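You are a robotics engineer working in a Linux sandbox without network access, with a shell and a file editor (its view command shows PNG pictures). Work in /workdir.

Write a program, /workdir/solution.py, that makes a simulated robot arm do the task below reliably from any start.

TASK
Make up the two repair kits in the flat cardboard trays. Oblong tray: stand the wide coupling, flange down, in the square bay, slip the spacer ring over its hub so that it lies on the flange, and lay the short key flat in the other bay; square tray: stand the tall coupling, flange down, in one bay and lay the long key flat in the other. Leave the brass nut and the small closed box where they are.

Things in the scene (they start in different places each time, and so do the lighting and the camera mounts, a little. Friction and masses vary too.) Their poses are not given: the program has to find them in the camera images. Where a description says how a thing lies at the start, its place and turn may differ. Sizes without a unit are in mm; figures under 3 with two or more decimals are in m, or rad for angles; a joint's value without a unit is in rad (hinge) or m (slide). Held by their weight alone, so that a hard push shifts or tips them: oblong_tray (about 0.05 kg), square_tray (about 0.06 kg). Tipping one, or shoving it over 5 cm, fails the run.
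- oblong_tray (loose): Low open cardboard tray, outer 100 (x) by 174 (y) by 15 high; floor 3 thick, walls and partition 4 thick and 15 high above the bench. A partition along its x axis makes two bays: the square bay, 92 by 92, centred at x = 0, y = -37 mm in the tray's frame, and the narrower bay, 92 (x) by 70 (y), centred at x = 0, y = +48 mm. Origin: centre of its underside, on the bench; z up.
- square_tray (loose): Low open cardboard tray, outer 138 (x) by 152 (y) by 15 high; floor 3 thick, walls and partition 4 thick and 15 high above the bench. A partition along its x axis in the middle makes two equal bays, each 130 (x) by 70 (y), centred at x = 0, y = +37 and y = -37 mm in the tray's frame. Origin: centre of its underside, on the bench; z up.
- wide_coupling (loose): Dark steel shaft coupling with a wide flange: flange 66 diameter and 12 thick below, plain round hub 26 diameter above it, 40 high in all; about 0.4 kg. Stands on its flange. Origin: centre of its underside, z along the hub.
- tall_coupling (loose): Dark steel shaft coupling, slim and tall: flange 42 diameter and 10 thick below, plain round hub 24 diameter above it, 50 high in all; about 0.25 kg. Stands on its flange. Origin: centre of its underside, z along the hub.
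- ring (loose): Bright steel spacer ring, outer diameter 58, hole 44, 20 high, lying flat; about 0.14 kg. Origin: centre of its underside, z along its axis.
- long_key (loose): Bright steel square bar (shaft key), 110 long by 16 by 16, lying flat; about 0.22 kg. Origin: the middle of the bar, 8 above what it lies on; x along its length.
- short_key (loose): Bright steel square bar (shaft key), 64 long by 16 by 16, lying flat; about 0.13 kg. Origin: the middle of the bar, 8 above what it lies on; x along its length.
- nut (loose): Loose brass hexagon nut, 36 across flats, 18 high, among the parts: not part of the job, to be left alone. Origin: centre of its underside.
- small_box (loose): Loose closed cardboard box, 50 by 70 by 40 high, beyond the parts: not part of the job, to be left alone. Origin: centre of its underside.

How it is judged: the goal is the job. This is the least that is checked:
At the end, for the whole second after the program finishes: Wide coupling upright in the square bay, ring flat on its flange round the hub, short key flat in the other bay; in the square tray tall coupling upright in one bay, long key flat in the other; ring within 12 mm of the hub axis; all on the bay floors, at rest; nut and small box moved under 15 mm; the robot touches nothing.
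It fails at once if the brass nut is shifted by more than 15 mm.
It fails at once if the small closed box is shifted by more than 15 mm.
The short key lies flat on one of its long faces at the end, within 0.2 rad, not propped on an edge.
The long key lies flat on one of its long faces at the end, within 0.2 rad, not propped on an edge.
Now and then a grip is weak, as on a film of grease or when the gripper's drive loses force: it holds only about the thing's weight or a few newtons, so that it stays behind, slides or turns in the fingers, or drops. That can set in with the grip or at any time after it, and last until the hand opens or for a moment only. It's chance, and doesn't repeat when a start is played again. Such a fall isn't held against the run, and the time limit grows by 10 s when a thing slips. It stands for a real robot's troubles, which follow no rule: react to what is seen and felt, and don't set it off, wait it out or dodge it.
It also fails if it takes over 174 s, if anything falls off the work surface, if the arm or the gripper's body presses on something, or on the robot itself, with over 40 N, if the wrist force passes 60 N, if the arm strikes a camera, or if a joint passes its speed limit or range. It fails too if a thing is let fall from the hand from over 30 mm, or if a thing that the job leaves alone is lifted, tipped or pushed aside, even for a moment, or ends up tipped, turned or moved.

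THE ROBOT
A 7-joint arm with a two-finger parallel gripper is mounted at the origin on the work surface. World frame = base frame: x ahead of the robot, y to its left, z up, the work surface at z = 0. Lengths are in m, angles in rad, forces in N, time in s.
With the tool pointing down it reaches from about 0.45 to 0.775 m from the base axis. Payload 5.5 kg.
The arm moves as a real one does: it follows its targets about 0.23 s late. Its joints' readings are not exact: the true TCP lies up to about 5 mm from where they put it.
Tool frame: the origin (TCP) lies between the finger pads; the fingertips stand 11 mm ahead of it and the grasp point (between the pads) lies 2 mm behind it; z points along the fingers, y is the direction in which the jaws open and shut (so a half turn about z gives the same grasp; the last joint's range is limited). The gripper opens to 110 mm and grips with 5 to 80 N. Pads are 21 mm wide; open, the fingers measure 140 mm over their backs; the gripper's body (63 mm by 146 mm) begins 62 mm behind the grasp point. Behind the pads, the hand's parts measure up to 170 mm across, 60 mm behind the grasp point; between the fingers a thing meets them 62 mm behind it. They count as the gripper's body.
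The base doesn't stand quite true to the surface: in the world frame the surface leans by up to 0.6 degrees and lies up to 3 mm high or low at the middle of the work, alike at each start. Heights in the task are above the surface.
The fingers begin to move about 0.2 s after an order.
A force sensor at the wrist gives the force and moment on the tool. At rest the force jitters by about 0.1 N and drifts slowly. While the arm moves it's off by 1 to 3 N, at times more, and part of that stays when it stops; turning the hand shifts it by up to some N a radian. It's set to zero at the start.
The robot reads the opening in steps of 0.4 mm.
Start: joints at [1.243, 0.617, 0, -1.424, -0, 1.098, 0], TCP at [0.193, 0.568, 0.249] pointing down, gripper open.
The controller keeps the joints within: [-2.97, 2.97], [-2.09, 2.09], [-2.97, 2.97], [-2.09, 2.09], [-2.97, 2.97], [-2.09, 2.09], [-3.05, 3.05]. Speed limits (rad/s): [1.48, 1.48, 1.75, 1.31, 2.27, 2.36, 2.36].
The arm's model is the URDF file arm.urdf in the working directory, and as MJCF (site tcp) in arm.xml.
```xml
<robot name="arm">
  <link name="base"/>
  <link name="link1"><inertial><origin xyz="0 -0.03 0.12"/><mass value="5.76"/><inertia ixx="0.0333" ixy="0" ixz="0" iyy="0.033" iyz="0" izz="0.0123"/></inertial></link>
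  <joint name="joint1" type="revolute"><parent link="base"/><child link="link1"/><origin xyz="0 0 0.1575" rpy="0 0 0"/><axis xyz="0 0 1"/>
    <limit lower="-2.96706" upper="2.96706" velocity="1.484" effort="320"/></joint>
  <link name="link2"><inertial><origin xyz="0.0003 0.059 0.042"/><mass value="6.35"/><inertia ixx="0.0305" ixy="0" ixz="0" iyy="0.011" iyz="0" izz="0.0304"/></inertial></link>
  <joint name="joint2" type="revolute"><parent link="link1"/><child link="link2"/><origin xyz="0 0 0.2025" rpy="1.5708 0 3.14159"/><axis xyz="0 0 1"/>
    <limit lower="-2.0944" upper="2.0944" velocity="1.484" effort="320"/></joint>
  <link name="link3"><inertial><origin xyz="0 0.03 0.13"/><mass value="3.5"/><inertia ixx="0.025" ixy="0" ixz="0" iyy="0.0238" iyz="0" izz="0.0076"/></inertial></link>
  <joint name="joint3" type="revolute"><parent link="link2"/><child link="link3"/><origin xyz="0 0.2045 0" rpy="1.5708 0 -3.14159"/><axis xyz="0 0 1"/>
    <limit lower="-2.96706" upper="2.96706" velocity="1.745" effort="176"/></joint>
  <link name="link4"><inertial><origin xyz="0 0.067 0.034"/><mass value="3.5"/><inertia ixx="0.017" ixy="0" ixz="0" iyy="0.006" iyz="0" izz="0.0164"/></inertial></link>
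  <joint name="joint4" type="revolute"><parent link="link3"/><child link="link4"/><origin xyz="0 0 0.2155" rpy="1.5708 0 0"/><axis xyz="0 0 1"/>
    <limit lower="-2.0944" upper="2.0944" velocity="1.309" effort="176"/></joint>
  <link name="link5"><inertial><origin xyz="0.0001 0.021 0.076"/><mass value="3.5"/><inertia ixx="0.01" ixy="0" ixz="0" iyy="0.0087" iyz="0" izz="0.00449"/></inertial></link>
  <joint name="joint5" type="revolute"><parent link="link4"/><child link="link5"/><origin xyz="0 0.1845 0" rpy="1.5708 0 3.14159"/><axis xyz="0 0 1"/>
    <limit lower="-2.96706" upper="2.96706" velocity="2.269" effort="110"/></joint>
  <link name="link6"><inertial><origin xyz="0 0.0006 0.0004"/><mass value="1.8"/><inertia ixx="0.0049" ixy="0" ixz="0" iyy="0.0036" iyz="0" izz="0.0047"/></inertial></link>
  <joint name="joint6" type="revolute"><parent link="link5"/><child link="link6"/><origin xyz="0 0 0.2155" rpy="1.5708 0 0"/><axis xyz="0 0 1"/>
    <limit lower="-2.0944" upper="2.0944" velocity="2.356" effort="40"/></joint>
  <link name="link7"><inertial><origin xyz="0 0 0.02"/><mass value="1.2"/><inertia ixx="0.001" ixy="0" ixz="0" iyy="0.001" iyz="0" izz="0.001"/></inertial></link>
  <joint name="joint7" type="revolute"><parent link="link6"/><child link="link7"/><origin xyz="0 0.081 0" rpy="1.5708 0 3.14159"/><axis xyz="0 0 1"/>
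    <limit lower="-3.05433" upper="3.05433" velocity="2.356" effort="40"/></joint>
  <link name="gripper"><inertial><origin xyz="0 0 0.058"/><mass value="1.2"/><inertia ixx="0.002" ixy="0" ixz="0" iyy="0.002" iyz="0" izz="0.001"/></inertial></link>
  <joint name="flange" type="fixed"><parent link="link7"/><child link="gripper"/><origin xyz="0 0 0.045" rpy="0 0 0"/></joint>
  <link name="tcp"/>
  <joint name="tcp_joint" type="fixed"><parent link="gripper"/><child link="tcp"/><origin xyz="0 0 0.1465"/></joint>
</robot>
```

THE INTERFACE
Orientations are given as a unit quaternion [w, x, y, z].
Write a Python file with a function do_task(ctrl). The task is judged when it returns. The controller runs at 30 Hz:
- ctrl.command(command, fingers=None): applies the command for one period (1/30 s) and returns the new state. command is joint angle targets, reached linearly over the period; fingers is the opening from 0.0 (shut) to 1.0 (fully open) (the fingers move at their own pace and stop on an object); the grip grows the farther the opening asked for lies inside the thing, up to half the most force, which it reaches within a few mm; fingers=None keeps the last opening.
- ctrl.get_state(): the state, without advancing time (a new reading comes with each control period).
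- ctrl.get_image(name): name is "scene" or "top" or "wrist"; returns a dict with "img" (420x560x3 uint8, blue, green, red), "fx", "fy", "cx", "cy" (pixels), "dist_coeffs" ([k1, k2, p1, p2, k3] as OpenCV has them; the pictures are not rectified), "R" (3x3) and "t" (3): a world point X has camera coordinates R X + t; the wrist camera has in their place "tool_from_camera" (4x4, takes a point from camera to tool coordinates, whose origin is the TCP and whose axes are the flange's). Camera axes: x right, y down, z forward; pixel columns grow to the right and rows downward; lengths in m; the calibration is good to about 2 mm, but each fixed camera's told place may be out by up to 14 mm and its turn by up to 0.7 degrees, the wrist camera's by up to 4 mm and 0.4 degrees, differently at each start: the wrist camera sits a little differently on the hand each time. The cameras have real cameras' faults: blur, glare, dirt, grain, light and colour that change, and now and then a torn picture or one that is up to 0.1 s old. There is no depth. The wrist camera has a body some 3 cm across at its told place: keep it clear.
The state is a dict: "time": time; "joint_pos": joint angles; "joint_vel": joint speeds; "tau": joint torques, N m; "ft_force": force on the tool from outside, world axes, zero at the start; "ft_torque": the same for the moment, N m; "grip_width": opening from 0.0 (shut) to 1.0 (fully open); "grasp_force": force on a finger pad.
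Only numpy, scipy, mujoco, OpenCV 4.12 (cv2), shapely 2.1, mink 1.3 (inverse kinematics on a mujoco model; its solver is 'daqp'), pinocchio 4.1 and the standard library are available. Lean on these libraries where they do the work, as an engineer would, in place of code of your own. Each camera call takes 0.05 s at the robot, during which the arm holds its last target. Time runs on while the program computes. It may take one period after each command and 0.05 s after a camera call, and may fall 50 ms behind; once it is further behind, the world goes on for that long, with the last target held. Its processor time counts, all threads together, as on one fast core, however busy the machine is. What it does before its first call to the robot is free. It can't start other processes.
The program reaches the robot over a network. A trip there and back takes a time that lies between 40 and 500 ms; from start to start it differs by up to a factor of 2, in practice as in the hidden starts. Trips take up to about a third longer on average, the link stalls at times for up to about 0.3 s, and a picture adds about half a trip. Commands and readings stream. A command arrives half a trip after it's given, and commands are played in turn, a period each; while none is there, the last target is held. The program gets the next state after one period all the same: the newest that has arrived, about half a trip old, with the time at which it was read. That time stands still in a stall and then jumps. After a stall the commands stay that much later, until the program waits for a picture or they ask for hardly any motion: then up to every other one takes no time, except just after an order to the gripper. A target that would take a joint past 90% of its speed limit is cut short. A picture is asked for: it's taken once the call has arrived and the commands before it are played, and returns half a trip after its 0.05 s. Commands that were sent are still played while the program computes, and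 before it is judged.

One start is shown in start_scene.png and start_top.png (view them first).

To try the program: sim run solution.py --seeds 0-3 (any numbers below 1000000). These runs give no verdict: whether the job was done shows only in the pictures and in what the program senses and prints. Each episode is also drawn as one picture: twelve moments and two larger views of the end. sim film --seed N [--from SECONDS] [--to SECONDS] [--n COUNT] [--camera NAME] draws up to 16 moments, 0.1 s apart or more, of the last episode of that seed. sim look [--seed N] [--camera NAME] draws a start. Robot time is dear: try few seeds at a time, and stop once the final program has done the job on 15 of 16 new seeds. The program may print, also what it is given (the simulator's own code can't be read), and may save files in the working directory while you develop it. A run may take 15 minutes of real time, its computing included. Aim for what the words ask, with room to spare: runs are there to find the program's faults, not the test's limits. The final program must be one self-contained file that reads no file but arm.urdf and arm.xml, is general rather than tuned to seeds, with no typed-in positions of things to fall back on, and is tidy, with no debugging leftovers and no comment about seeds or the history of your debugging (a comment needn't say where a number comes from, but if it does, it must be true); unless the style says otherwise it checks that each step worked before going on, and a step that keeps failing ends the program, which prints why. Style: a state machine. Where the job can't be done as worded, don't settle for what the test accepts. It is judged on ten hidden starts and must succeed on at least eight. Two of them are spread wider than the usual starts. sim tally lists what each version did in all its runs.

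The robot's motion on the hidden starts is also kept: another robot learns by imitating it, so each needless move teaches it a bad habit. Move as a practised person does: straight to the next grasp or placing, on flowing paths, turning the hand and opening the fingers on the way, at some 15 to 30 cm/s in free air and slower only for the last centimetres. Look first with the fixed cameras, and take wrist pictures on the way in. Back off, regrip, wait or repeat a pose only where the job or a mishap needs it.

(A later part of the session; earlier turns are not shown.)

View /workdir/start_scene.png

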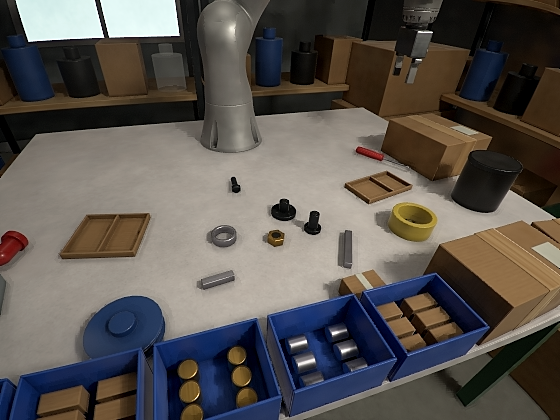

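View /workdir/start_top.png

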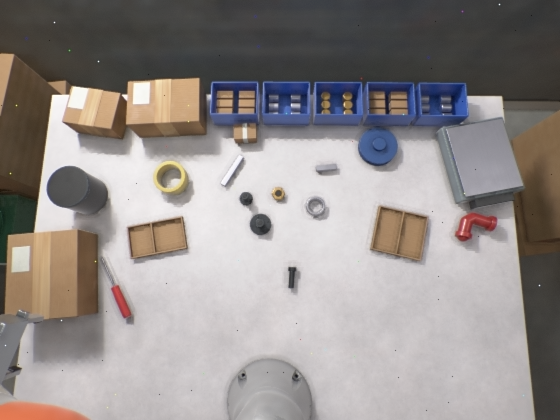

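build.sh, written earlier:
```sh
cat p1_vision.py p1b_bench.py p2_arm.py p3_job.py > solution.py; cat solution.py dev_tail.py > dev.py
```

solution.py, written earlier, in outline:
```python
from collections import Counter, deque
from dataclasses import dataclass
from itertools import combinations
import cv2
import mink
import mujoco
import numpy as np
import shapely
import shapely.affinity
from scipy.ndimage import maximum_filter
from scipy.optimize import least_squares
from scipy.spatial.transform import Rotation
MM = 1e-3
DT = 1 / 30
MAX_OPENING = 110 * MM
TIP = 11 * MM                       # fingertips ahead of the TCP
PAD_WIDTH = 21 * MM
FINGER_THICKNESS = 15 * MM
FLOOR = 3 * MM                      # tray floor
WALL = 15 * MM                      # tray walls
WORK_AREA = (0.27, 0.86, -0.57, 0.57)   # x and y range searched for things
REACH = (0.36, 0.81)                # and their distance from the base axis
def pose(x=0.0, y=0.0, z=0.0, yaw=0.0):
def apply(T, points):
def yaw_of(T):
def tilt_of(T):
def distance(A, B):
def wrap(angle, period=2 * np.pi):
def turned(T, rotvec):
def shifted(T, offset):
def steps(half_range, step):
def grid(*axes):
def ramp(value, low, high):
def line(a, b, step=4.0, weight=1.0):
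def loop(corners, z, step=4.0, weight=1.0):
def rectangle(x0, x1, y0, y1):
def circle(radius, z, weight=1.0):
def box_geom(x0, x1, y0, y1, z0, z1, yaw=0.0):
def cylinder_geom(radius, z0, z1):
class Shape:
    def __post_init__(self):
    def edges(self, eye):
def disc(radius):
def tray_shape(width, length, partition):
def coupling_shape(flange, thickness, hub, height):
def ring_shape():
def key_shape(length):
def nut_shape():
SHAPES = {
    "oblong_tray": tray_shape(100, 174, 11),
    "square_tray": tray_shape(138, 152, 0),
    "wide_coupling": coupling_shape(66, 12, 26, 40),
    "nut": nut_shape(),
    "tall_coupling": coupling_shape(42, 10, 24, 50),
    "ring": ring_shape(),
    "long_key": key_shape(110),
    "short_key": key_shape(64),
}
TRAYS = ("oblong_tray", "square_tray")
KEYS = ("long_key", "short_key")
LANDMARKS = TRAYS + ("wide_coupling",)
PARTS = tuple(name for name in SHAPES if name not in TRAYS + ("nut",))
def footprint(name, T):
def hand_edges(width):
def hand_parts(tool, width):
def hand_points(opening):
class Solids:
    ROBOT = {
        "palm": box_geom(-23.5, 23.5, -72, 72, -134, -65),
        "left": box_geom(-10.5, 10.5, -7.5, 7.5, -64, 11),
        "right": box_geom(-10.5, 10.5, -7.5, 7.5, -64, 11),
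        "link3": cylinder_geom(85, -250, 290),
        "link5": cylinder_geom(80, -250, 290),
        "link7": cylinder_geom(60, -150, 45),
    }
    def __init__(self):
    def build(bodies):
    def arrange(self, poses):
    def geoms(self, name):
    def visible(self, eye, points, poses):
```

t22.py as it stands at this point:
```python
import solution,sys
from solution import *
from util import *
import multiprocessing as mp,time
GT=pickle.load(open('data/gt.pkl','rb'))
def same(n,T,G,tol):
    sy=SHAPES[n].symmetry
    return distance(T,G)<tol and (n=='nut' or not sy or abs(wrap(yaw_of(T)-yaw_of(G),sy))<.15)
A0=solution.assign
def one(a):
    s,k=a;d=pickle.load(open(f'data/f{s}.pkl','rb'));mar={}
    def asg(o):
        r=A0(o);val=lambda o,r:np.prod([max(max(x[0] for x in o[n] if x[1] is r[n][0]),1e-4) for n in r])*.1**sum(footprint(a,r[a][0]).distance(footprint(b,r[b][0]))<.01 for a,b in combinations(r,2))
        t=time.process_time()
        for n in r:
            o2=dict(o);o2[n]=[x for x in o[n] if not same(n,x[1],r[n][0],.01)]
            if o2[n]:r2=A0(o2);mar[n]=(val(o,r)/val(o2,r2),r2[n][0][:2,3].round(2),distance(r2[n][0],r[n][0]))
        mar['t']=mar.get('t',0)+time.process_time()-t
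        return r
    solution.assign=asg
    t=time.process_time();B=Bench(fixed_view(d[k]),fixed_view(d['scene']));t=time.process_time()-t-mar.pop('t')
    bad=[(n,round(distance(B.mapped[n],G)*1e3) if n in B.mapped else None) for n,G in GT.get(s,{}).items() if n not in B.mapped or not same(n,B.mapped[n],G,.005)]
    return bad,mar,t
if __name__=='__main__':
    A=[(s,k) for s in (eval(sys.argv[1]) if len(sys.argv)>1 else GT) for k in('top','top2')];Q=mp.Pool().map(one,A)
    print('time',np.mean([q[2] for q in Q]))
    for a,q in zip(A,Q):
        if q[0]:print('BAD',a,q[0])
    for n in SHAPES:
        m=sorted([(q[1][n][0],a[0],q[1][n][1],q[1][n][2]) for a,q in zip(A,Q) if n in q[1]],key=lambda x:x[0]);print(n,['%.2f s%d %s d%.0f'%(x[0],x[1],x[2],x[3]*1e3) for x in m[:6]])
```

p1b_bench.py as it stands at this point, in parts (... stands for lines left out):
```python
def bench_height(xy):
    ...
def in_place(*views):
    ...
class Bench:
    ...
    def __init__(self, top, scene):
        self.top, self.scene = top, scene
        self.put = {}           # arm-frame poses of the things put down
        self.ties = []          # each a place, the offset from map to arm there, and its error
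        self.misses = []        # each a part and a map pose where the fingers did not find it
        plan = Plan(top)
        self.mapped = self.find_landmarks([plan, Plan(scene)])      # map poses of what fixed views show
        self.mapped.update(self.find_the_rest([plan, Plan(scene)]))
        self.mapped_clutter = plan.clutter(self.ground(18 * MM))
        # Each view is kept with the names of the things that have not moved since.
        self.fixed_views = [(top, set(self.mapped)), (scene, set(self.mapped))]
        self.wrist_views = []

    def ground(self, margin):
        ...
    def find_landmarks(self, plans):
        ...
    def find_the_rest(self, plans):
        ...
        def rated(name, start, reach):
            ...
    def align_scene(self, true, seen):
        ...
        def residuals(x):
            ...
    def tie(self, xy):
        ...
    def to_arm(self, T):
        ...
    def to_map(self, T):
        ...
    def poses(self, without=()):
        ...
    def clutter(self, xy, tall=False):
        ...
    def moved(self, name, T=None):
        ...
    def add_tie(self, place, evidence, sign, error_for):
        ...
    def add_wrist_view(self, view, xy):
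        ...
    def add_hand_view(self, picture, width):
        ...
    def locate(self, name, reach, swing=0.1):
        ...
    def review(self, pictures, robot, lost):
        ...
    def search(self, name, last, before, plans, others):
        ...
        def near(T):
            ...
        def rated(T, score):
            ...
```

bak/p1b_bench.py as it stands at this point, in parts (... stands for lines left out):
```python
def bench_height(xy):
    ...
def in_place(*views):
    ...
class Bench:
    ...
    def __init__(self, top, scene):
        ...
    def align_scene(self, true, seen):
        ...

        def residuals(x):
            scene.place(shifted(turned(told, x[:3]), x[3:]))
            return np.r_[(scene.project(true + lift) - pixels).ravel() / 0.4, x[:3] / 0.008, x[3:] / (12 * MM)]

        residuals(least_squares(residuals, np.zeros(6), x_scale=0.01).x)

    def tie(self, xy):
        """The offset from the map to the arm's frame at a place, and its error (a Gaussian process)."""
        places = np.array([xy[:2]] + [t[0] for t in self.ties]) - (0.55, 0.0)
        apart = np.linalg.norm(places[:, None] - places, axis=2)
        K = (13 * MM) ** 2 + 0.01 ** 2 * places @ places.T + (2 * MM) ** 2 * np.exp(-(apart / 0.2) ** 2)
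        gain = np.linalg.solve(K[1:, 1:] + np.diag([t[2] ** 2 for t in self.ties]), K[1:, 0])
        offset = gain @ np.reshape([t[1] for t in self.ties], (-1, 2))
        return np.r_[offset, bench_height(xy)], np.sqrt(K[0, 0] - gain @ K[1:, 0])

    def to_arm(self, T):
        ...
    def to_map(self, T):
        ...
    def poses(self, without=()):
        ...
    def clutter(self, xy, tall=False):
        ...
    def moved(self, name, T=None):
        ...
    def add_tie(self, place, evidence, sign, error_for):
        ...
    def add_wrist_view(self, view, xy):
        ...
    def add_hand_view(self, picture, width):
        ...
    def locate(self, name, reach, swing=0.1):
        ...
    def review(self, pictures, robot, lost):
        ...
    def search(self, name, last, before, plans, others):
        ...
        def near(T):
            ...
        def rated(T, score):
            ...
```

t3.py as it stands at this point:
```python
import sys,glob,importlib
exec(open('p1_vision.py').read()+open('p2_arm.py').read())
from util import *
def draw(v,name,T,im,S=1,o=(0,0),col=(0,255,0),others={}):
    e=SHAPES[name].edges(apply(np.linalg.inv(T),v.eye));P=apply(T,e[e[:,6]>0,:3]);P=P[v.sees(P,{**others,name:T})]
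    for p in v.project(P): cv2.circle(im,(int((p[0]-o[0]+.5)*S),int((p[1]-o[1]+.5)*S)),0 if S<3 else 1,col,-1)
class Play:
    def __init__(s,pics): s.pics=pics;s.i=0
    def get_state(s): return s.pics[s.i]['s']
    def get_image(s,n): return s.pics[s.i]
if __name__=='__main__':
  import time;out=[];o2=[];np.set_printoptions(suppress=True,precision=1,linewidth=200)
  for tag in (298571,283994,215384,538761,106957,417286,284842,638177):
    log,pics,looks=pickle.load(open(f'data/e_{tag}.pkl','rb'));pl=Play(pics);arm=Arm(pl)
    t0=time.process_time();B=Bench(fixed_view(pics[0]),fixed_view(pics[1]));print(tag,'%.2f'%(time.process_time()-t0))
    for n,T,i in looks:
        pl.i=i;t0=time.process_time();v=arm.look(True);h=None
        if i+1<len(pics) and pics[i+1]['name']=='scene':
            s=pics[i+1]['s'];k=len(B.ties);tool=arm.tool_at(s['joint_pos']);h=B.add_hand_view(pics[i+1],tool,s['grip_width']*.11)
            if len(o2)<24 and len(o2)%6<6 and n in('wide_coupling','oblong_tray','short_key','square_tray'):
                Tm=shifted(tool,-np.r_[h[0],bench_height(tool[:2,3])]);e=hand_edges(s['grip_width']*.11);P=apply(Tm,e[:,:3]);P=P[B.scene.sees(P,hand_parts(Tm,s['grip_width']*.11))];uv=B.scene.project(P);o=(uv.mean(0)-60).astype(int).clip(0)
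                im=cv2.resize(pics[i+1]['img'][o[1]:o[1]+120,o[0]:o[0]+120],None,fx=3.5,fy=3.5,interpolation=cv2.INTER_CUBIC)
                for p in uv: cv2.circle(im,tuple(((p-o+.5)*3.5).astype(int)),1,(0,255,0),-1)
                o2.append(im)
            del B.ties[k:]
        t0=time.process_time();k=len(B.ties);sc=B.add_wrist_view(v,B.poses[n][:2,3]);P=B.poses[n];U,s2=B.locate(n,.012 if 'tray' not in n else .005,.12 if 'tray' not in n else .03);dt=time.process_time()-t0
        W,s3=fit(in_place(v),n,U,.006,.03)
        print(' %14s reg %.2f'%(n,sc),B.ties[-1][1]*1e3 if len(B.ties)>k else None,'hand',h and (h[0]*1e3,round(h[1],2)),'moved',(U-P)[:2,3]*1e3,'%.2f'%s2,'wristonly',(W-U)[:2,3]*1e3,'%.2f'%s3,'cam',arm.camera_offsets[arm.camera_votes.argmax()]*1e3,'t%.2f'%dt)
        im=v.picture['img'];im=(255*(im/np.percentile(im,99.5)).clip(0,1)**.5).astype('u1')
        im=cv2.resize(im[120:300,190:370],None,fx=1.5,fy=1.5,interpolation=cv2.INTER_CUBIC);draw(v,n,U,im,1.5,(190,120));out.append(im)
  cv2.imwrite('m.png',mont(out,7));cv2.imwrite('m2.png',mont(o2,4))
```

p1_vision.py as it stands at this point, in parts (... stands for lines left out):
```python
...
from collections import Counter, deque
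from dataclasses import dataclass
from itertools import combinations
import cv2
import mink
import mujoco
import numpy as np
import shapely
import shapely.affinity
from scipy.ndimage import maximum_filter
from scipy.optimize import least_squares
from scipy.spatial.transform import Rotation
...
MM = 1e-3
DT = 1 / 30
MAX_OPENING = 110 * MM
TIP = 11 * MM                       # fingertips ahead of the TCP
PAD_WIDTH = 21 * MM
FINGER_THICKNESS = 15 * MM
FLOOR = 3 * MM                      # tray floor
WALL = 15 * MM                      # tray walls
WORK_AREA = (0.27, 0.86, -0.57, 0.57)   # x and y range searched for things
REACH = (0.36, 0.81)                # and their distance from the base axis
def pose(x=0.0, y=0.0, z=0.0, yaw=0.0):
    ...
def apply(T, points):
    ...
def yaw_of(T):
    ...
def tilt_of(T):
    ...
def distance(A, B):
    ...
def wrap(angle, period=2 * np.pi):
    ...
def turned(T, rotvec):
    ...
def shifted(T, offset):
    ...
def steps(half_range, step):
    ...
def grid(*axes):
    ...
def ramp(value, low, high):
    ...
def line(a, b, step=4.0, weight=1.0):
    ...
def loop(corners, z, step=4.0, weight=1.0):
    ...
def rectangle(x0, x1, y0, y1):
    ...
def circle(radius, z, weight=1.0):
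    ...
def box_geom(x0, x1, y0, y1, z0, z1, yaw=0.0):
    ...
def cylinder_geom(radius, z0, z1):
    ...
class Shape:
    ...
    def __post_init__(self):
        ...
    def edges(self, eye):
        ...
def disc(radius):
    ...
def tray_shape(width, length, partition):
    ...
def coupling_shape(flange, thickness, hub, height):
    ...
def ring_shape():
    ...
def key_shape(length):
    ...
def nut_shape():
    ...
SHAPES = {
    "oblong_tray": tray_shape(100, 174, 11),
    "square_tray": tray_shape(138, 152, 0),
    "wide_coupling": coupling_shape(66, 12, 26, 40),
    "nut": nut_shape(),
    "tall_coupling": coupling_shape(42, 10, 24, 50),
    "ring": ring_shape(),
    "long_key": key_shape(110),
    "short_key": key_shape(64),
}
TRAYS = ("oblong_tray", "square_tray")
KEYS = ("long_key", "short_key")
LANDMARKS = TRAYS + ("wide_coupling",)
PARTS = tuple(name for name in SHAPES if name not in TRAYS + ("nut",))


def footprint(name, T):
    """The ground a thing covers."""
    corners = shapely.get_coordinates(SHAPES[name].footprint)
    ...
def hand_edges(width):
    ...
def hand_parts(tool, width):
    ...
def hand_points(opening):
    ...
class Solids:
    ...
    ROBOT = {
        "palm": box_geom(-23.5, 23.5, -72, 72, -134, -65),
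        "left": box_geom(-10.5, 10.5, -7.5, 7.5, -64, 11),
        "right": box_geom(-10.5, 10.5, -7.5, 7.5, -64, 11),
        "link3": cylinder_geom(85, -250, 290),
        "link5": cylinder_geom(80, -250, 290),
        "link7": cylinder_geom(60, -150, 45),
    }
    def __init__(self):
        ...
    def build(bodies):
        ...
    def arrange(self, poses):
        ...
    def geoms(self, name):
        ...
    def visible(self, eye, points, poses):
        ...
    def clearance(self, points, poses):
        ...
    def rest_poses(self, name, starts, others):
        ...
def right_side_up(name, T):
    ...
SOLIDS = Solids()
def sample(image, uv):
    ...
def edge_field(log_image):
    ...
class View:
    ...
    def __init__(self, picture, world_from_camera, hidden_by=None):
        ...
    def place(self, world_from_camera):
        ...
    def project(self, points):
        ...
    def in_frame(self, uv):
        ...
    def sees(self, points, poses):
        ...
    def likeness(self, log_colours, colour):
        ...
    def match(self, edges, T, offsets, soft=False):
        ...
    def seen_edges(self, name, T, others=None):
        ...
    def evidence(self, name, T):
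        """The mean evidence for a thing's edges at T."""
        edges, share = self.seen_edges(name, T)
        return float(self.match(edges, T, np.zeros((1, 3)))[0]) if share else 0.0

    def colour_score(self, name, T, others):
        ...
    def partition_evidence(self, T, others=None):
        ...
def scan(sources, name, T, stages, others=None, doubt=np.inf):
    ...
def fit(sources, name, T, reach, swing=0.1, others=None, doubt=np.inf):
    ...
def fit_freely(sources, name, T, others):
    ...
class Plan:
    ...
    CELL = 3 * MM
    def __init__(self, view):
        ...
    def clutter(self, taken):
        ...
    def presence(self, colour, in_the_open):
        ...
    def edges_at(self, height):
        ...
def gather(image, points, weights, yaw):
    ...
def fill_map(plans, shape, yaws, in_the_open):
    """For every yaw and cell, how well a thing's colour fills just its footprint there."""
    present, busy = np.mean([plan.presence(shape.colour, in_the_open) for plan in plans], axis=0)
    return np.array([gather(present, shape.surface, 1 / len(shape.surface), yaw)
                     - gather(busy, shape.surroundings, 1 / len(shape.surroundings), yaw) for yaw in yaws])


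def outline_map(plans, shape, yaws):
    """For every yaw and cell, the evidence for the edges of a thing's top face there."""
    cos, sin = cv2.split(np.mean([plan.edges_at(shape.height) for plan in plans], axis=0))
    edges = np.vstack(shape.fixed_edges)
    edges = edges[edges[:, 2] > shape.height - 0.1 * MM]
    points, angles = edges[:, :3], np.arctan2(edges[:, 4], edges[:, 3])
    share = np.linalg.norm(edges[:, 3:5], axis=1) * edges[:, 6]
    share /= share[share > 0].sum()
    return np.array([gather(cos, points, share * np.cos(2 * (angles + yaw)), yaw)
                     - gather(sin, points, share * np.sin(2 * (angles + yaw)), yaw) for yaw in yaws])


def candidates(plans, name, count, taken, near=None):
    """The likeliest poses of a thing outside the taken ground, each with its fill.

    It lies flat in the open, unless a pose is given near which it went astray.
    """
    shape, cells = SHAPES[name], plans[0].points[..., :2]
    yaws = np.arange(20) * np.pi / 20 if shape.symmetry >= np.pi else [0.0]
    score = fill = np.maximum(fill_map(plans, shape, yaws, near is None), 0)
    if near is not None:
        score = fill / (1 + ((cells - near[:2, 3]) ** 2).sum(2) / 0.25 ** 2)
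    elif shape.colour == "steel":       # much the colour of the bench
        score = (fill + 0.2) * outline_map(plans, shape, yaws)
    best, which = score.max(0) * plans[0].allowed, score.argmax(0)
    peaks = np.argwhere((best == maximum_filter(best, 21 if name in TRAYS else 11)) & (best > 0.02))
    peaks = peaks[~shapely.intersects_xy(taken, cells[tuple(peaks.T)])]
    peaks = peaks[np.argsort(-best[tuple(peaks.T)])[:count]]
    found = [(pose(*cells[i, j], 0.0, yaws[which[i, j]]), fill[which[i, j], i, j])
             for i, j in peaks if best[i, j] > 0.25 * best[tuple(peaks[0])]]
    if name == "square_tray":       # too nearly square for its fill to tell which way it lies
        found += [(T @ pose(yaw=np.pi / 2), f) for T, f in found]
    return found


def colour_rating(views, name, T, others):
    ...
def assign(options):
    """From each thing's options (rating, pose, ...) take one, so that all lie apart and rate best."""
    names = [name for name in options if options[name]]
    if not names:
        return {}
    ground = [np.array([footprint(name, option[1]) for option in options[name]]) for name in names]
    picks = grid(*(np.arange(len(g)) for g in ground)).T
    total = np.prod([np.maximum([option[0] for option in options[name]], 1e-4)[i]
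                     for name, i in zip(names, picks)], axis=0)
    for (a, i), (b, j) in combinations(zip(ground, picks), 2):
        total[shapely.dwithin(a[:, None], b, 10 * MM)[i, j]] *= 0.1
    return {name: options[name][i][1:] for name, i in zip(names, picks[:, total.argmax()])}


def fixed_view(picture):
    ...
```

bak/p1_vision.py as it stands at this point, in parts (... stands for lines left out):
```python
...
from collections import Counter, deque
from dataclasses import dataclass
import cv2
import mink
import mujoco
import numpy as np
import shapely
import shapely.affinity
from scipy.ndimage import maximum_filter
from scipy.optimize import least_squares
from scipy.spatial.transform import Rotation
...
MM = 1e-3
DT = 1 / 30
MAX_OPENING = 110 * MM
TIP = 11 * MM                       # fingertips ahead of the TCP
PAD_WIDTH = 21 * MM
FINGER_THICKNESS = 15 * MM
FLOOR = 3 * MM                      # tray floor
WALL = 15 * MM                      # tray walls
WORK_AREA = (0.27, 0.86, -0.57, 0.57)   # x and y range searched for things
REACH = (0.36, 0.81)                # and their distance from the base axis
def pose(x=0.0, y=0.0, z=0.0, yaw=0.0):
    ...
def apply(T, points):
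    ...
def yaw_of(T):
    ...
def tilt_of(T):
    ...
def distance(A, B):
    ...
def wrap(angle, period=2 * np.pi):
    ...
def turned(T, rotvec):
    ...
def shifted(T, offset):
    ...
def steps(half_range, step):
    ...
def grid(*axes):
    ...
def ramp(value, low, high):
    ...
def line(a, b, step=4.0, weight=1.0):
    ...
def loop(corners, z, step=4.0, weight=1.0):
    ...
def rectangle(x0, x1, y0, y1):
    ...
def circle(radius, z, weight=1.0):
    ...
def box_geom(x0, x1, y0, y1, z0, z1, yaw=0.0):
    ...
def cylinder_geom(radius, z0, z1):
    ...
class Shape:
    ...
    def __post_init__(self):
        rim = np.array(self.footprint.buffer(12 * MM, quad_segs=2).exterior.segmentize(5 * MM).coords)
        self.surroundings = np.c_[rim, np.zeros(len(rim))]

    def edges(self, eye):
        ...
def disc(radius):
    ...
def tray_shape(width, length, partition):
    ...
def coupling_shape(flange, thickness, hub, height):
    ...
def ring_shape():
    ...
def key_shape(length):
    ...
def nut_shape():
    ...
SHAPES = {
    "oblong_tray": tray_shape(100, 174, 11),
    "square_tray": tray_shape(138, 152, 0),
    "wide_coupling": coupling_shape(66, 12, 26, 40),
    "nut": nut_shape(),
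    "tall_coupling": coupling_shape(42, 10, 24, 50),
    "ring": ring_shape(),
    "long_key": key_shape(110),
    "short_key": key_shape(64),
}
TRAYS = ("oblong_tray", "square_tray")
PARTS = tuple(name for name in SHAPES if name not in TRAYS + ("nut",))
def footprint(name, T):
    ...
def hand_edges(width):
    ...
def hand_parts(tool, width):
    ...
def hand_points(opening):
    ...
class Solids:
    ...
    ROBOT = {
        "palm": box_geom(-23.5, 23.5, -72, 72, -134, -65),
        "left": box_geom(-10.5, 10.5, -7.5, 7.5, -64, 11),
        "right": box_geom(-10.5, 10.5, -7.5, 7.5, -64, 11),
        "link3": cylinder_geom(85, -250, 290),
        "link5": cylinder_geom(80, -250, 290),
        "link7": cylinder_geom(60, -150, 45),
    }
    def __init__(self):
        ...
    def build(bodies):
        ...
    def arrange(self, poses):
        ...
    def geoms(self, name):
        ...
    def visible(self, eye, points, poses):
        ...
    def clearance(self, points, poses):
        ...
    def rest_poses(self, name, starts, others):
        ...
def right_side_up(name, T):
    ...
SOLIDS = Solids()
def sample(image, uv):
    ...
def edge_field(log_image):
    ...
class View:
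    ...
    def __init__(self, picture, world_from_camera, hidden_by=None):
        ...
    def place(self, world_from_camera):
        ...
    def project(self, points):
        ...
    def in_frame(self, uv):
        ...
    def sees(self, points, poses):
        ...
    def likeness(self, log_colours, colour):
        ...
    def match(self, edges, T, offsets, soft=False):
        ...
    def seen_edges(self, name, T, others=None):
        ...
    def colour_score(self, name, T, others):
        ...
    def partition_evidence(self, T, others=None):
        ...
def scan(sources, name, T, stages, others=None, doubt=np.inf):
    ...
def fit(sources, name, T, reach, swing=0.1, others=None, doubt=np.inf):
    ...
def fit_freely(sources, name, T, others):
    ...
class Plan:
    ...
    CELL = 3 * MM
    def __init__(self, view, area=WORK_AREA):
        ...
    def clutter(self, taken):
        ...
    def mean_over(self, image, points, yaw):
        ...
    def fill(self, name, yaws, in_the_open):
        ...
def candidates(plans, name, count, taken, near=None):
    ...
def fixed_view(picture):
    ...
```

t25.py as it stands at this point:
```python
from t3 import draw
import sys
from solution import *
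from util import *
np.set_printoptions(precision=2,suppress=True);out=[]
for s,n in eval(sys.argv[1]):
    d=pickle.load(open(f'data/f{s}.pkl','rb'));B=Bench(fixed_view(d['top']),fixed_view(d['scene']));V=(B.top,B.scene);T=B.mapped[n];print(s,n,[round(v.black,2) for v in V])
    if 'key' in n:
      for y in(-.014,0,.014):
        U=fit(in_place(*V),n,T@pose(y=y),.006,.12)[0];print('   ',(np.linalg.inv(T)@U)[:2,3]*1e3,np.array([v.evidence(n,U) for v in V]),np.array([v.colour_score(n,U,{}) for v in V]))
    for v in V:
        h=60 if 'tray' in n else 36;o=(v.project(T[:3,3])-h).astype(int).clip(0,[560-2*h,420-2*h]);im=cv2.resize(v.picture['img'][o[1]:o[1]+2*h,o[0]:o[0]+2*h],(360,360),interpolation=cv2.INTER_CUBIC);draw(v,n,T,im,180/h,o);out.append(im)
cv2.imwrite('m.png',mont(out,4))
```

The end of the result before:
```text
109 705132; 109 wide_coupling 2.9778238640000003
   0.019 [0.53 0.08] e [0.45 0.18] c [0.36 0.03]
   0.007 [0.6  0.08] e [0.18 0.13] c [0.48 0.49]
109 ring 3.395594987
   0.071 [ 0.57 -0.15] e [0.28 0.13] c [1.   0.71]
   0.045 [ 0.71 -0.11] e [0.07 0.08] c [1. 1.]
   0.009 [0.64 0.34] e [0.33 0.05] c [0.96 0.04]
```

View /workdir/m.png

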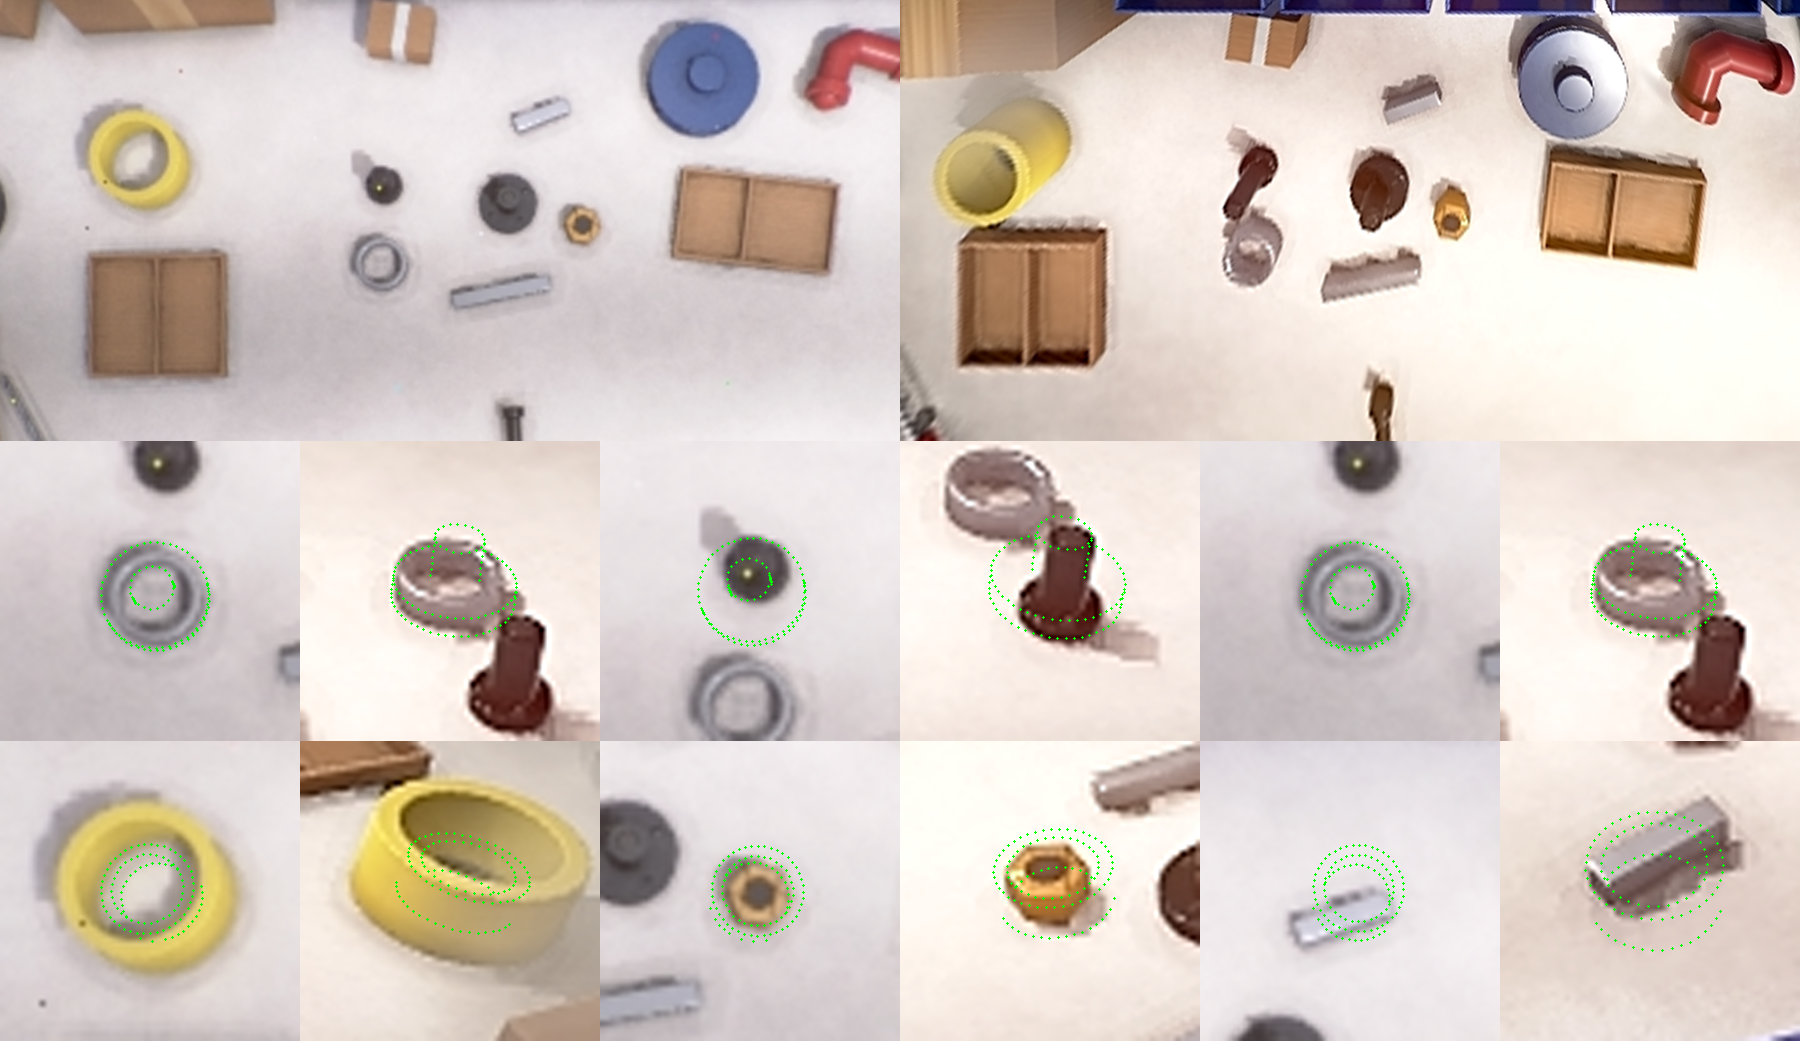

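```bash
cd /workdir && python - <<'E'
import pickle
from solution import *
# extend the labels with the starts checked by eye
GT=pickle.load(open('data/gt.pkl','rb'))
for s in [*range(60),*range(100,104)]:
    d=pickle.load(open(f'data/f{s}.pkl','rb'));GT[s]=Bench(fixed_view(d['top']),fixed_view(d['scene'])).mapped
pickle.dump(GT,open('data/gt.pkl','wb'))
E
cp p*.py bak/; python - <<'E'
def sub(f,a,b):
    s=open(f).read();assert s.count(a)==1,(f,a,s.count(a));open(f,'w').write(s.replace(a,b))
s=open('p1b_bench.py').read()
a=s.index('        plan = Plan(top)');b=s.index('    def tie(self')
s=s[:a]+'''        plan, told = Plan(top), scene.world_from_camera
        self.mapped = self.find_trays([plan, Plan(scene)])      # map poses of what the fixed views show
        self.align_scene(told, 44 * MM)
        self.mapped.update(self.find_the_rest([plan, Plan(scene)]))
        self.align_scene(told, 8 * MM)
        for name in self.mapped.keys() - TRAYS:
            self.refine(name)
        self.mapped_clutter = plan.clutter(self.ground(18 * MM))
        # Each view is kept with the names of the things that have not moved since.
        self.fixed_views = [(top, set(self.mapped)), (scene, set(self.mapped))]
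        self.wrist_views = []

    def ground(self, margin):
        return shapely.union_all([footprint(name, T).buffer(margin) for name, T in self.mapped.items()])

    def find_trays(self, plans):
        """Find the trays, in each view by itself since the cameras don't yet agree."""
        top, scene, options = self.top, self.scene, {name: [] for name in TRAYS}
        for name in TRAYS:
            for start, fill in candidates(plans, name, 3, shapely.Polygon()):
                T, first = fit(in_place(top), name, start, 30 * MM, 0.15)
                U, second = fit(in_place(scene), name, T, 44 * MM, 0.03)
                if name == "oblong_tray":
                    if top.partition_evidence(T) + scene.partition_evidence(U) < 0:
                        T = turned(T, (0, 0, np.pi))
                    T, first = fit(in_place(top), name, T, 4 * MM, 0.03)
                options[name].append((fill * first * second, T))
        return assign(options)

    def find_the_rest(self, plans):
        """Find the parts and the nut, in both views at once."""
        taken, options = self.ground(12 * MM), {name: [] for name in SHAPES if name not in TRAYS}
        middle = shapely.get_coordinates(taken.centroid)    # they lie about and between the trays
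        for name in options:
            for start, fill in candidates(plans, name, 7 if name == "short_key" else 3, taken):
                rating, T = self.rated_fit(name, start, 16 * MM)
                stray = np.linalg.norm(T[:2, 3] - middle) / 0.45
                options[name].append((rating * (fill + 0.2) / (1 + stray ** 4), T))
        return assign(options)

    def rated_fit(self, name, start, reach):
        views = (self.top, self.scene)
        T, _ = fit(in_place(*views), name, start, reach, 0.12)
        evidence = [max(view.evidence(name, T), 0.01) for view in views]
        return np.sqrt(np.prod(evidence)) * colour_rating(views, name, T, {}), T

    def refine(self, name):
        """Fit a thing once more, and a key to either side too: its shadow looks much like it."""
        sideways = steps(14 * MM, 14 * MM) if name in KEYS else [0.0]
        fits = [self.rated_fit(name, self.mapped[name] @ pose(y=y), 6 * MM) for y in sideways]
        self.mapped[name] = max(fits, key=lambda f: f[0])[1]

    def align_scene(self, told, reach):
        """Correct the scene camera's pose so that it sees the landmarks where the top camera does."""
        scene, lift, points, pixels = self.scene, np.array([0, 0, 10 * MM]), [], []
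        for name in self.mapped.keys() & LANDMARKS:
            T, _ = fit(in_place(self.top), name, self.mapped[name], 6 * MM, 0.03)
            U, _ = fit(in_place(scene), name, T, reach, 0.03)
            points.append(T[:3, 3] + lift)
            pixels.append(scene.project(U[:3, 3] + lift))

        def residuals(x):
            scene.place(shifted(turned(told, x[:3]), x[3:]))
            return np.r_[(scene.project(points) - pixels).ravel() / 0.4, x[:3] / 0.008, x[3:] / (12 * MM)]

        if points:
            residuals(least_squares(residuals, np.zeros(6), x_scale=0.01).x)

'''+s[b:]
open('p1b_bench.py','w').write(s)
sub('p1_vision.py','options[name][i][1:] for','options[name][i][1] for')
sub('p1_vision.py','''"""From each thing's options (rating, pose, ...) take one, so''','''"""From each thing's options (rating, pose) take one pose, so''')
sub('p1_vision.py','''LANDMARKS = TRAYS + ("wide_coupling",)''','''LANDMARKS = TRAYS + ("wide_coupling", "tall_coupling", "nut")''')
sub('p1_vision.py','''    present, busy = np.mean([plan.presence(shape.colour, in_the_open) for plan in plans], axis=0)
    return np.array([gather(present, shape.surface, 1 / len(shape.surface), yaw)
                     - gather(busy, shape.surroundings, 1 / len(shape.surroundings), yaw) for yaw in yaws])
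''','''    present, busy = np.mean([plan.presence(shape.colour, in_the_open) for plan in plans], axis=0)
    return np.maximum([gather(present, shape.surface, 1 / len(shape.surface), yaw)
                       - gather(busy, shape.surroundings, 1 / len(shape.surroundings), yaw) for yaw in yaws], 0)
''')
sub('p1_vision.py','''the evidence for the edges of a thing's top face there."""
    cos, sin = cv2.split(np.mean([plan.edges_at(shape.height) for plan in plans], axis=0))
    edges = np.vstack(shape.fixed_edges)
    edges = edges[edges[:, 2] > shape.height - 0.1 * MM]
''','''the evidence for the edges of a thing's widest upper face there."""
    edges = np.vstack(shape.fixed_edges)
    edges = edges[np.isclose(edges[:, 2], shape.face_height)]
    cos, sin = cv2.split(np.mean([plan.edges_at(shape.face_height) for plan in plans], axis=0))
''')
sub('p1_vision.py','''        self.surroundings = np.c_''','''        self.face_height = self.fixed_edges[0][0, 2]    # the first edges are those of its widest upper face
        self.surroundings = np.c_''')
sub('p1_vision.py','''    yaws = np.arange(20) * np.pi / 20 if shape.symmetry >= np.pi else [0.0]
    score = fill = np.maximum(fill_map(plans, shape, yaws, near is None), 0)
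''','''    if shape.symmetry >= np.pi:
        yaws = np.arange(20) * np.pi / 20
        score = fill = fill_map(plans, shape, yaws, near is None)
    else:       # round, and so quickly rated in each view by itself
        yaws = [0.0]
        score = fill = np.mean([fill_map([plan], shape, yaws, near is None) for plan in plans], axis=0)
''')
sub('p1_vision.py','''    elif shape.colour == "steel":       # much the colour of the bench
''','''    elif name not in TRAYS:
''')
s=open('t22.py').read().replace('is r[n][0]','is r[n]').replace('r[a][0]','r[a]').replace('r[b][0]','r[b]').replace('r[n][0]','r[n]').replace('r2[n][0]','r2[n]')
s=s.replace("    solution.assign=asg\n","""    solution.assign=asg
    if len(sys.argv)>2:
        w='scene' if sys.argv[2][0]=='s' else k;im=d[w]['img'].astype('f4');g=im.mean(2,keepdims=True)
        if sys.argv[2][1]=='b':im=255*(im/255)**np.array([1.25,1.05,.8])
        if sys.argv[2][1]=='c':im=255*(im/255)**np.array([.8,1.,1.25])
        if sys.argv[2][1]=='g':
            r=np.random.default_rng(s);u,v=fixed_view(d[w]).project(np.array([r.uniform(.45,.7),r.uniform(-.35,.35),0]));Y,X=np.mgrid[:420,:560];al=.8*np.exp(-((X-u)**2+(Y-v)**2)/60**2)[...,None];im=im*(1-al)+al*np.percentile(g,85)
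        d[w]['img']=im.clip(0,255).astype('u1')
""").replace("for k in('top','top2')]","for k in(('top',) if len(sys.argv)>2 else('top','top2'))]").replace("for x in m[:6]","for x in m[:4]")
open('t22.py','w').write(s)
E
sh build.sh; python t22.py "[*GT,109]";python t15.py
```

```text
time 4.282401500684617
BAD (14, 'top2') [('oblong_tray', 8)]
BAD (16, 'top') [('short_key', 10)]
BAD (16, 'top2') [('short_key', 10)]
BAD (25, 'top') [('long_key', 5)]
BAD (25, 'top2') [('long_key', 6)]
BAD (29, 'top') [('ring', 8)]
BAD (29, 'top2') [('ring', 8)]
BAD (32, 'top') [('short_key', 6)]
BAD (32, 'top2') [('short_key', 6)]
BAD (38, 'top') [('ring', 8)]
BAD (38, 'top2') [('ring', 8)]
BAD (39, 'top2') [('oblong_tray', 6)]
BAD (50, 'top') [('ring', 10), ('long_key', 6)]
BAD (50, 'top2') [('ring', 10), ('long_key', 6)]
oblong_tray ['5.88 s55 [0.48 0.48] d753', '5.96 s55 [0.48 0.48] d753', '7.18 s51 [0.63 0.38] d715', '7.19 s51 [0.63 0.38] d715']
square_tray ['1.73 s103 [0.52 0.32] d18', '1.76 s103 [0.52 0.32] d17', '1.90 s22 [0.48 0.28] d9', '1.93 s22 [0.48 0.28] d9']
wide_coupling ['13.03 s54 [ 0.37 -0.07] d318', '13.21 s54 [ 0.37 -0.07] d318', '21.16 s29 [ 0.49 -0.02] d200', '21.27 s29 [ 0.49 -0.02] d200']
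nut ['7.54 s59 [ 0.64 -0.12] d153', '7.91 s59 [ 0.64 -0.12] d153', '76.55 s52 [ 0.61 -0.2 ] d292']
tall_coupling ['3.48 s0 [0.37 0.04] d342', '3.63 s0 [0.37 0.03] d342', '3.65 s2 [ 0.6  -0.39] d422', '3.71 s54 [ 0.37 -0.06] d130']
ring ['7.54 s59 [0.58 0.01] d144', '7.91 s59 [0.58 0.01] d144', '9.25 s21 [ 0.45 -0.02] d108', '9.27 s21 [ 0.45 -0.02] d108']
long_key ['1.21 s44 [0.5  0.17] d247', '1.33 s42 [0.59 0.07] d107', '1.40 s42 [0.58 0.07] d109', '1.63 s44 [0.5  0.17] d249']
short_key ['1.21 s44 [ 0.61 -0.08] d265', '1.33 s42 [ 0.56 -0.05] d111', '1.40 s42 [ 0.56 -0.05] d111', '1.63 s44 [ 0.61 -0.08] d265']
72 [ 2.   5.1 12. ]
```

```bash
cd /workdir && python - <<'E'
def sub(f,a,b):
    s=open(f).read();assert s.count(a)==1,(f,a,s.count(a));open(f,'w').write(s.replace(a,b))
sub('p1b_bench.py','''        self.mapped.update(self.find_the_rest([plan, Plan(scene)]))
        self.align_scene(told, 8 * MM)
        for name in self.mapped.keys() - TRAYS:
''','''        self.mapped.update(self.find(ROUND_THINGS, [plan, Plan(scene)]))
        self.align_scene(told, 10 * MM)
        self.mapped.update(self.find(KEYS, [plan, Plan(scene)]))
        for name in self.mapped.keys() - TRAYS:
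''')
sub('p1b_bench.py','''    def find_the_rest(self, plans):
        """Find the parts and the nut, in both views at once."""
        taken, options = self.ground(12 * MM), {name: [] for name in SHAPES if name not in TRAYS}
''','''    def find(self, names, plans):
        """Find things on the ground that is still free, in both views at once."""
        taken, options = self.ground(20 * MM), {name: [] for name in names}
''')
sub('p1b_bench.py','''        for name in options:
            for start, fill in candidates(plans, name, 7 if name == "short_key" else 3, taken):''','''        for name in names:
            for start, fill in candidates(plans, name, 5 if name == "short_key" else 3, taken):''')
sub('p1b_bench.py','''        evidence = [max(view.evidence(name, T), 0.01) for view in views]
        return np.sqrt(np.prod(evidence)) * colour''','''        evidence = np.maximum([view.evidence(name, T) for view in views], 0.02)
        return np.exp(np.log(evidence).mean()) * colour''')
sub('p1b_bench.py','pose(y=y), 6 * MM) for y in sideways]','pose(y=y), 8 * MM) for y in sideways]')
sub('p1b_bench.py','self.mapped.keys() & LANDMARKS:','self.mapped.keys() - {"ring"}:')
sub('p1b_bench.py','so that it sees the landmarks where','so that it sees the plainer things where')
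sub('p1_vision.py','''LANDMARKS = TRAYS + ("wide_coupling", "tall_coupling", "nut")''','''ROUND_THINGS = ("wide_coupling", "tall_coupling", "ring", "nut")''')
sub('p1_vision.py','''        """The mean evidence for a thing's edges at T."""
        edges, share = self.seen_edges(name, T)
        return float(self.match(edges, T, np.zeros((1, 3)))[0]) if share else 0.0
''','''        """The mean evidence for the edges of each half of a thing at T."""
        edges, _ = self.seen_edges(name, T)
        halves = edges[edges[:, 0] < 0], edges[edges[:, 0] >= 0]
        return [self.match(half, T, np.zeros((1, 3)))[0] if len(half) else 0.0 for half in halves]
''')
sub('t25.py','np.array([v.evidence(n,U) for v in V])','np.array([v.evidence(n,U) for v in V]).ravel()')
E
sh build.sh; python t22.py "[*GT,109]";python t15.py v | awk '{print}' | tail -50
```

```text
time 3.9372263562000023
BAD (14, 'top2') [('oblong_tray', 8)]
BAD (25, 'top') [('long_key', 6)]
BAD (25, 'top2') [('long_key', 6)]
BAD (29, 'top') [('ring', 8)]
BAD (29, 'top2') [('ring', 8)]
BAD (32, 'top') [('short_key', 6)]
BAD (32, 'top2') [('short_key', 7)]
BAD (38, 'top') [('ring', 8)]
BAD (38, 'top2') [('ring', 8)]
BAD (39, 'top2') [('oblong_tray', 6)]
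BAD (50, 'top') [('ring', 10), ('long_key', 5)]
BAD (50, 'top2') [('ring', 10), ('long_key', 5)]
oblong_tray ['5.88 s55 [0.48 0.48] d753', '5.96 s55 [0.48 0.48] d753', '7.18 s51 [0.63 0.38] d715', '7.19 s51 [0.63 0.38] d715']
square_tray ['1.73 s103 [0.52 0.32] d18', '1.76 s103 [0.52 0.32] d17', '1.90 s22 [0.48 0.28] d9', '1.93 s22 [0.48 0.28] d9']
wide_coupling ['20.82 s54 [ 0.37 -0.07] d318', '21.54 s54 [ 0.37 -0.07] d318', '25.91 s29 [ 0.49 -0.02] d200', '25.95 s29 [ 0.49 -0.02] d200']
nut ['10.71 s59 [ 0.64 -0.12] d153', '11.34 s59 [ 0.64 -0.12] d153', '131.90 s52 [ 0.61 -0.2 ] d292']
tall_coupling ['4.00 s2 [ 0.6  -0.39] d422', '4.39 s2 [ 0.6  -0.39] d422', '4.83 s54 [ 0.37 -0.06] d130', '4.89 s54 [ 0.37 -0.06] d129']
ring ['9.36 s21 [ 0.45 -0.02] d108', '9.39 s21 [ 0.45 -0.02] d108', '10.36 s42 [ 0.64 -0.13] d202', '10.45 s42 [ 0.64 -0.13] d202']
long_key ['1.13 s3 [0.49 0.  ] d203', '1.90 s59 [0.55 0.16] d252', '2.10 s16 [ 0.46 -0.14] d417', '2.10 s59 [0.57 0.17] d249']
short_key ['1.13 s3 [ 0.71 -0.03] d237', '1.79 s59 [0.74 0.02] d231', '1.94 s59 [0.75 0.02] d237', '2.05 s42 [ 0.75 -0.01] d159']
data/r_106957.pkl tall lum 57.0 reg0.88 wrist [-3.9  0.5] hand None tie [-3.2  0. ] loc [-3.9  0.7]
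data/r_106957.pkl wide lum 17.0 reg0.21 wrist [6.3 4.5] hand [-0.9  1.4] tie [-0.   2.7] loc [-0.7  2.3]
data/r_106957.pkl long lum 43.0 reg0.50 wrist [-3.1  1.5] hand None tie [-3.1  0.3] loc [-3.7  1. ]
data/r_106957.pkl shor lum 52.0 reg0.18 wrist [5.5 3. ] hand None tie [0.5 2.6] loc [1.1 2.1]
data/r_106957.pkl ring lum 15.0 reg0.18 wrist [2.5 1.5] hand None tie [0.5 2.5] loc [1.1 2.7]
data/r_215384.pkl wide lum 38.0 reg0.29 wrist [-1.1 -2.6] hand [0.8 0.1] tie [0.6 1.1] loc [0.  1.8]
data/r_215384.pkl ring lum 42.0 reg0.22 wrist [ 0.4 -3.3] hand None tie [1.4 0.9] loc [0.8 1.6]
data/r_215384.pkl tall lum 40.0 reg0.48 wrist [ 1.5 -3.1] hand [2.8 0.3] tie [ 2.2 -1.3] loc [ 2.3 -2.5]
data/r_215384.pkl long lum 27.0 reg0.51 wrist [-0.7  2.2] hand None tie [ 1.9 -0.9] loc [ 1.4 -0.9]
data/r_215384.pkl shor lum 20.0 reg0.57 wrist [-3.1 -2.1] hand None tie [0.9 0.7] loc [1.  1.3]
data/r_224094.pkl tall lum 47.0 reg0.51 wrist [ 1.6 -2.5] hand [-1.3 -0.4] tie [ 0.4 -2.2] loc [ 1.  -2.2]
data/r_224094.pkl long lum 43.0 reg0.92 wrist [-0.1  1.3] hand None tie [ 0.1 -0.5] loc [0.1 1.5]
data/r_224094.pkl wide lum 47.0 reg0.34 wrist [ 1.3 -0.1] hand [ 1.5 -0.6] tie [0.6 0.1] loc [1.2 0.1]
data/r_224094.pkl ring lum 40.0 reg0.43 wrist [ 0.6 -0.4] hand None tie [0.6 0. ] loc [1.1 0.1]
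data/r_224094.pkl shor lum 50.0 reg0.46 wrist [-2.5  0.1] hand None tie [-0.1  0. ] loc [0.4 0.1]
data/r_283994.pkl tall lum 17.0 reg0.57 wrist [ 1.7 -6.4] hand None tie [ 0.9 -3.4] loc [ 2.1 -3.5]
data/r_283994.pkl wide lum 37.0 reg0.55 wrist [ 6.7 -2. ] hand None tie [4.7 0.1] loc [ 6.1 -1.6]
data/r_283994.pkl long lum 20.0 reg0.48 wrist [ 3.1 -5.4] hand [-0.4 -2.3] tie [ 0.6 -3.3] loc [ 0.6 -3.9]
data/r_283994.pkl ring lum 22.0 reg0.33 wrist [  4.5 -10. ] hand [ 1.8 -1.6] tie [ 2.7 -1.3] loc [ 3.9 -1.9]
data/r_283994.pkl shor lum 30.0 reg0.66 wrist [ 2.2 -4.4] hand None tie [ 2.6 -1.9] loc [ 2.6 -1.8]
data/r_284842.pkl ring lum 67.0 reg0.94 wrist [0.2 1.6] hand None tie [0.5 1.7] loc [0.5 1.8]
data/r_490006.pkl wide lum 98.0 reg1.17 wrist [ 8.9 -8. ] hand None tie [ 9.  -8.3] loc [ 8.4 -8. ]
data/r_490006.pkl ring lum 83.0 reg1.04 wrist [ 8.1 -8.3] hand None tie [ 8.5 -8.3] loc [ 8.1 -8.6]
data/r_490006.pkl tall lum 85.0 reg0.79 wrist [-0.  -4.7] hand None tie [-0.1 -4.7] loc [ 0.5 -4.2]
data/r_490006.pkl shor lum 110.0 reg0.91 wrist [ 7.2 -7.3] hand None tie [ 8.3 -8. ] loc [ 7.8 -7.7]
data/r_538761.pkl tall lum 27.0 reg0.69 wrist [ 0.1 -4.7] hand [ 0.9 -3.2] tie [-0.3 -3.6] loc [ 0.2 -4.2]
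data/r_538761.pkl wide lum 43.0 reg0.84 wrist [-4.1 -8.2] hand None tie [-1.  -3.2] loc [-1.  -3.8]
data/r_538761.pkl long lum 37.0 reg0.27 wrist [-1.9 -6. ] hand None tie [-0.5 -3.7] loc [-0.5 -4.3]
data/r_538761.pkl ring lum 43.0 reg0.53 wrist [-1.6 -8.3] hand None tie [-1.6 -4.9] loc [-1.6 -4.9]
data/r_538761.pkl shor lum 38.0 reg0.71 wrist [-4.4 -9. ] hand None tie [-2.1 -5.6] loc [-2.1 -5.6]
data/r_605459.pkl tall lum 136.0 reg0.93 wrist [ 2.2 -4.8] hand None tie [ 2.  -4.4] loc [ 2. -9.]
data/r_605459.pkl long lum 95.0 reg1.11 wrist [ 0.9 -7.9] hand None tie [ 1.5 -6.5] loc [ 2.1 -8.5]
data/r_779783.pkl tall lum 93.0 reg0.00 wrist [-6.5 -1.7] hand [ 2.  -2.9] tie [3.  1.2] loc [3.6 1.8]
72 [ 2.   5.1 11.8]
```

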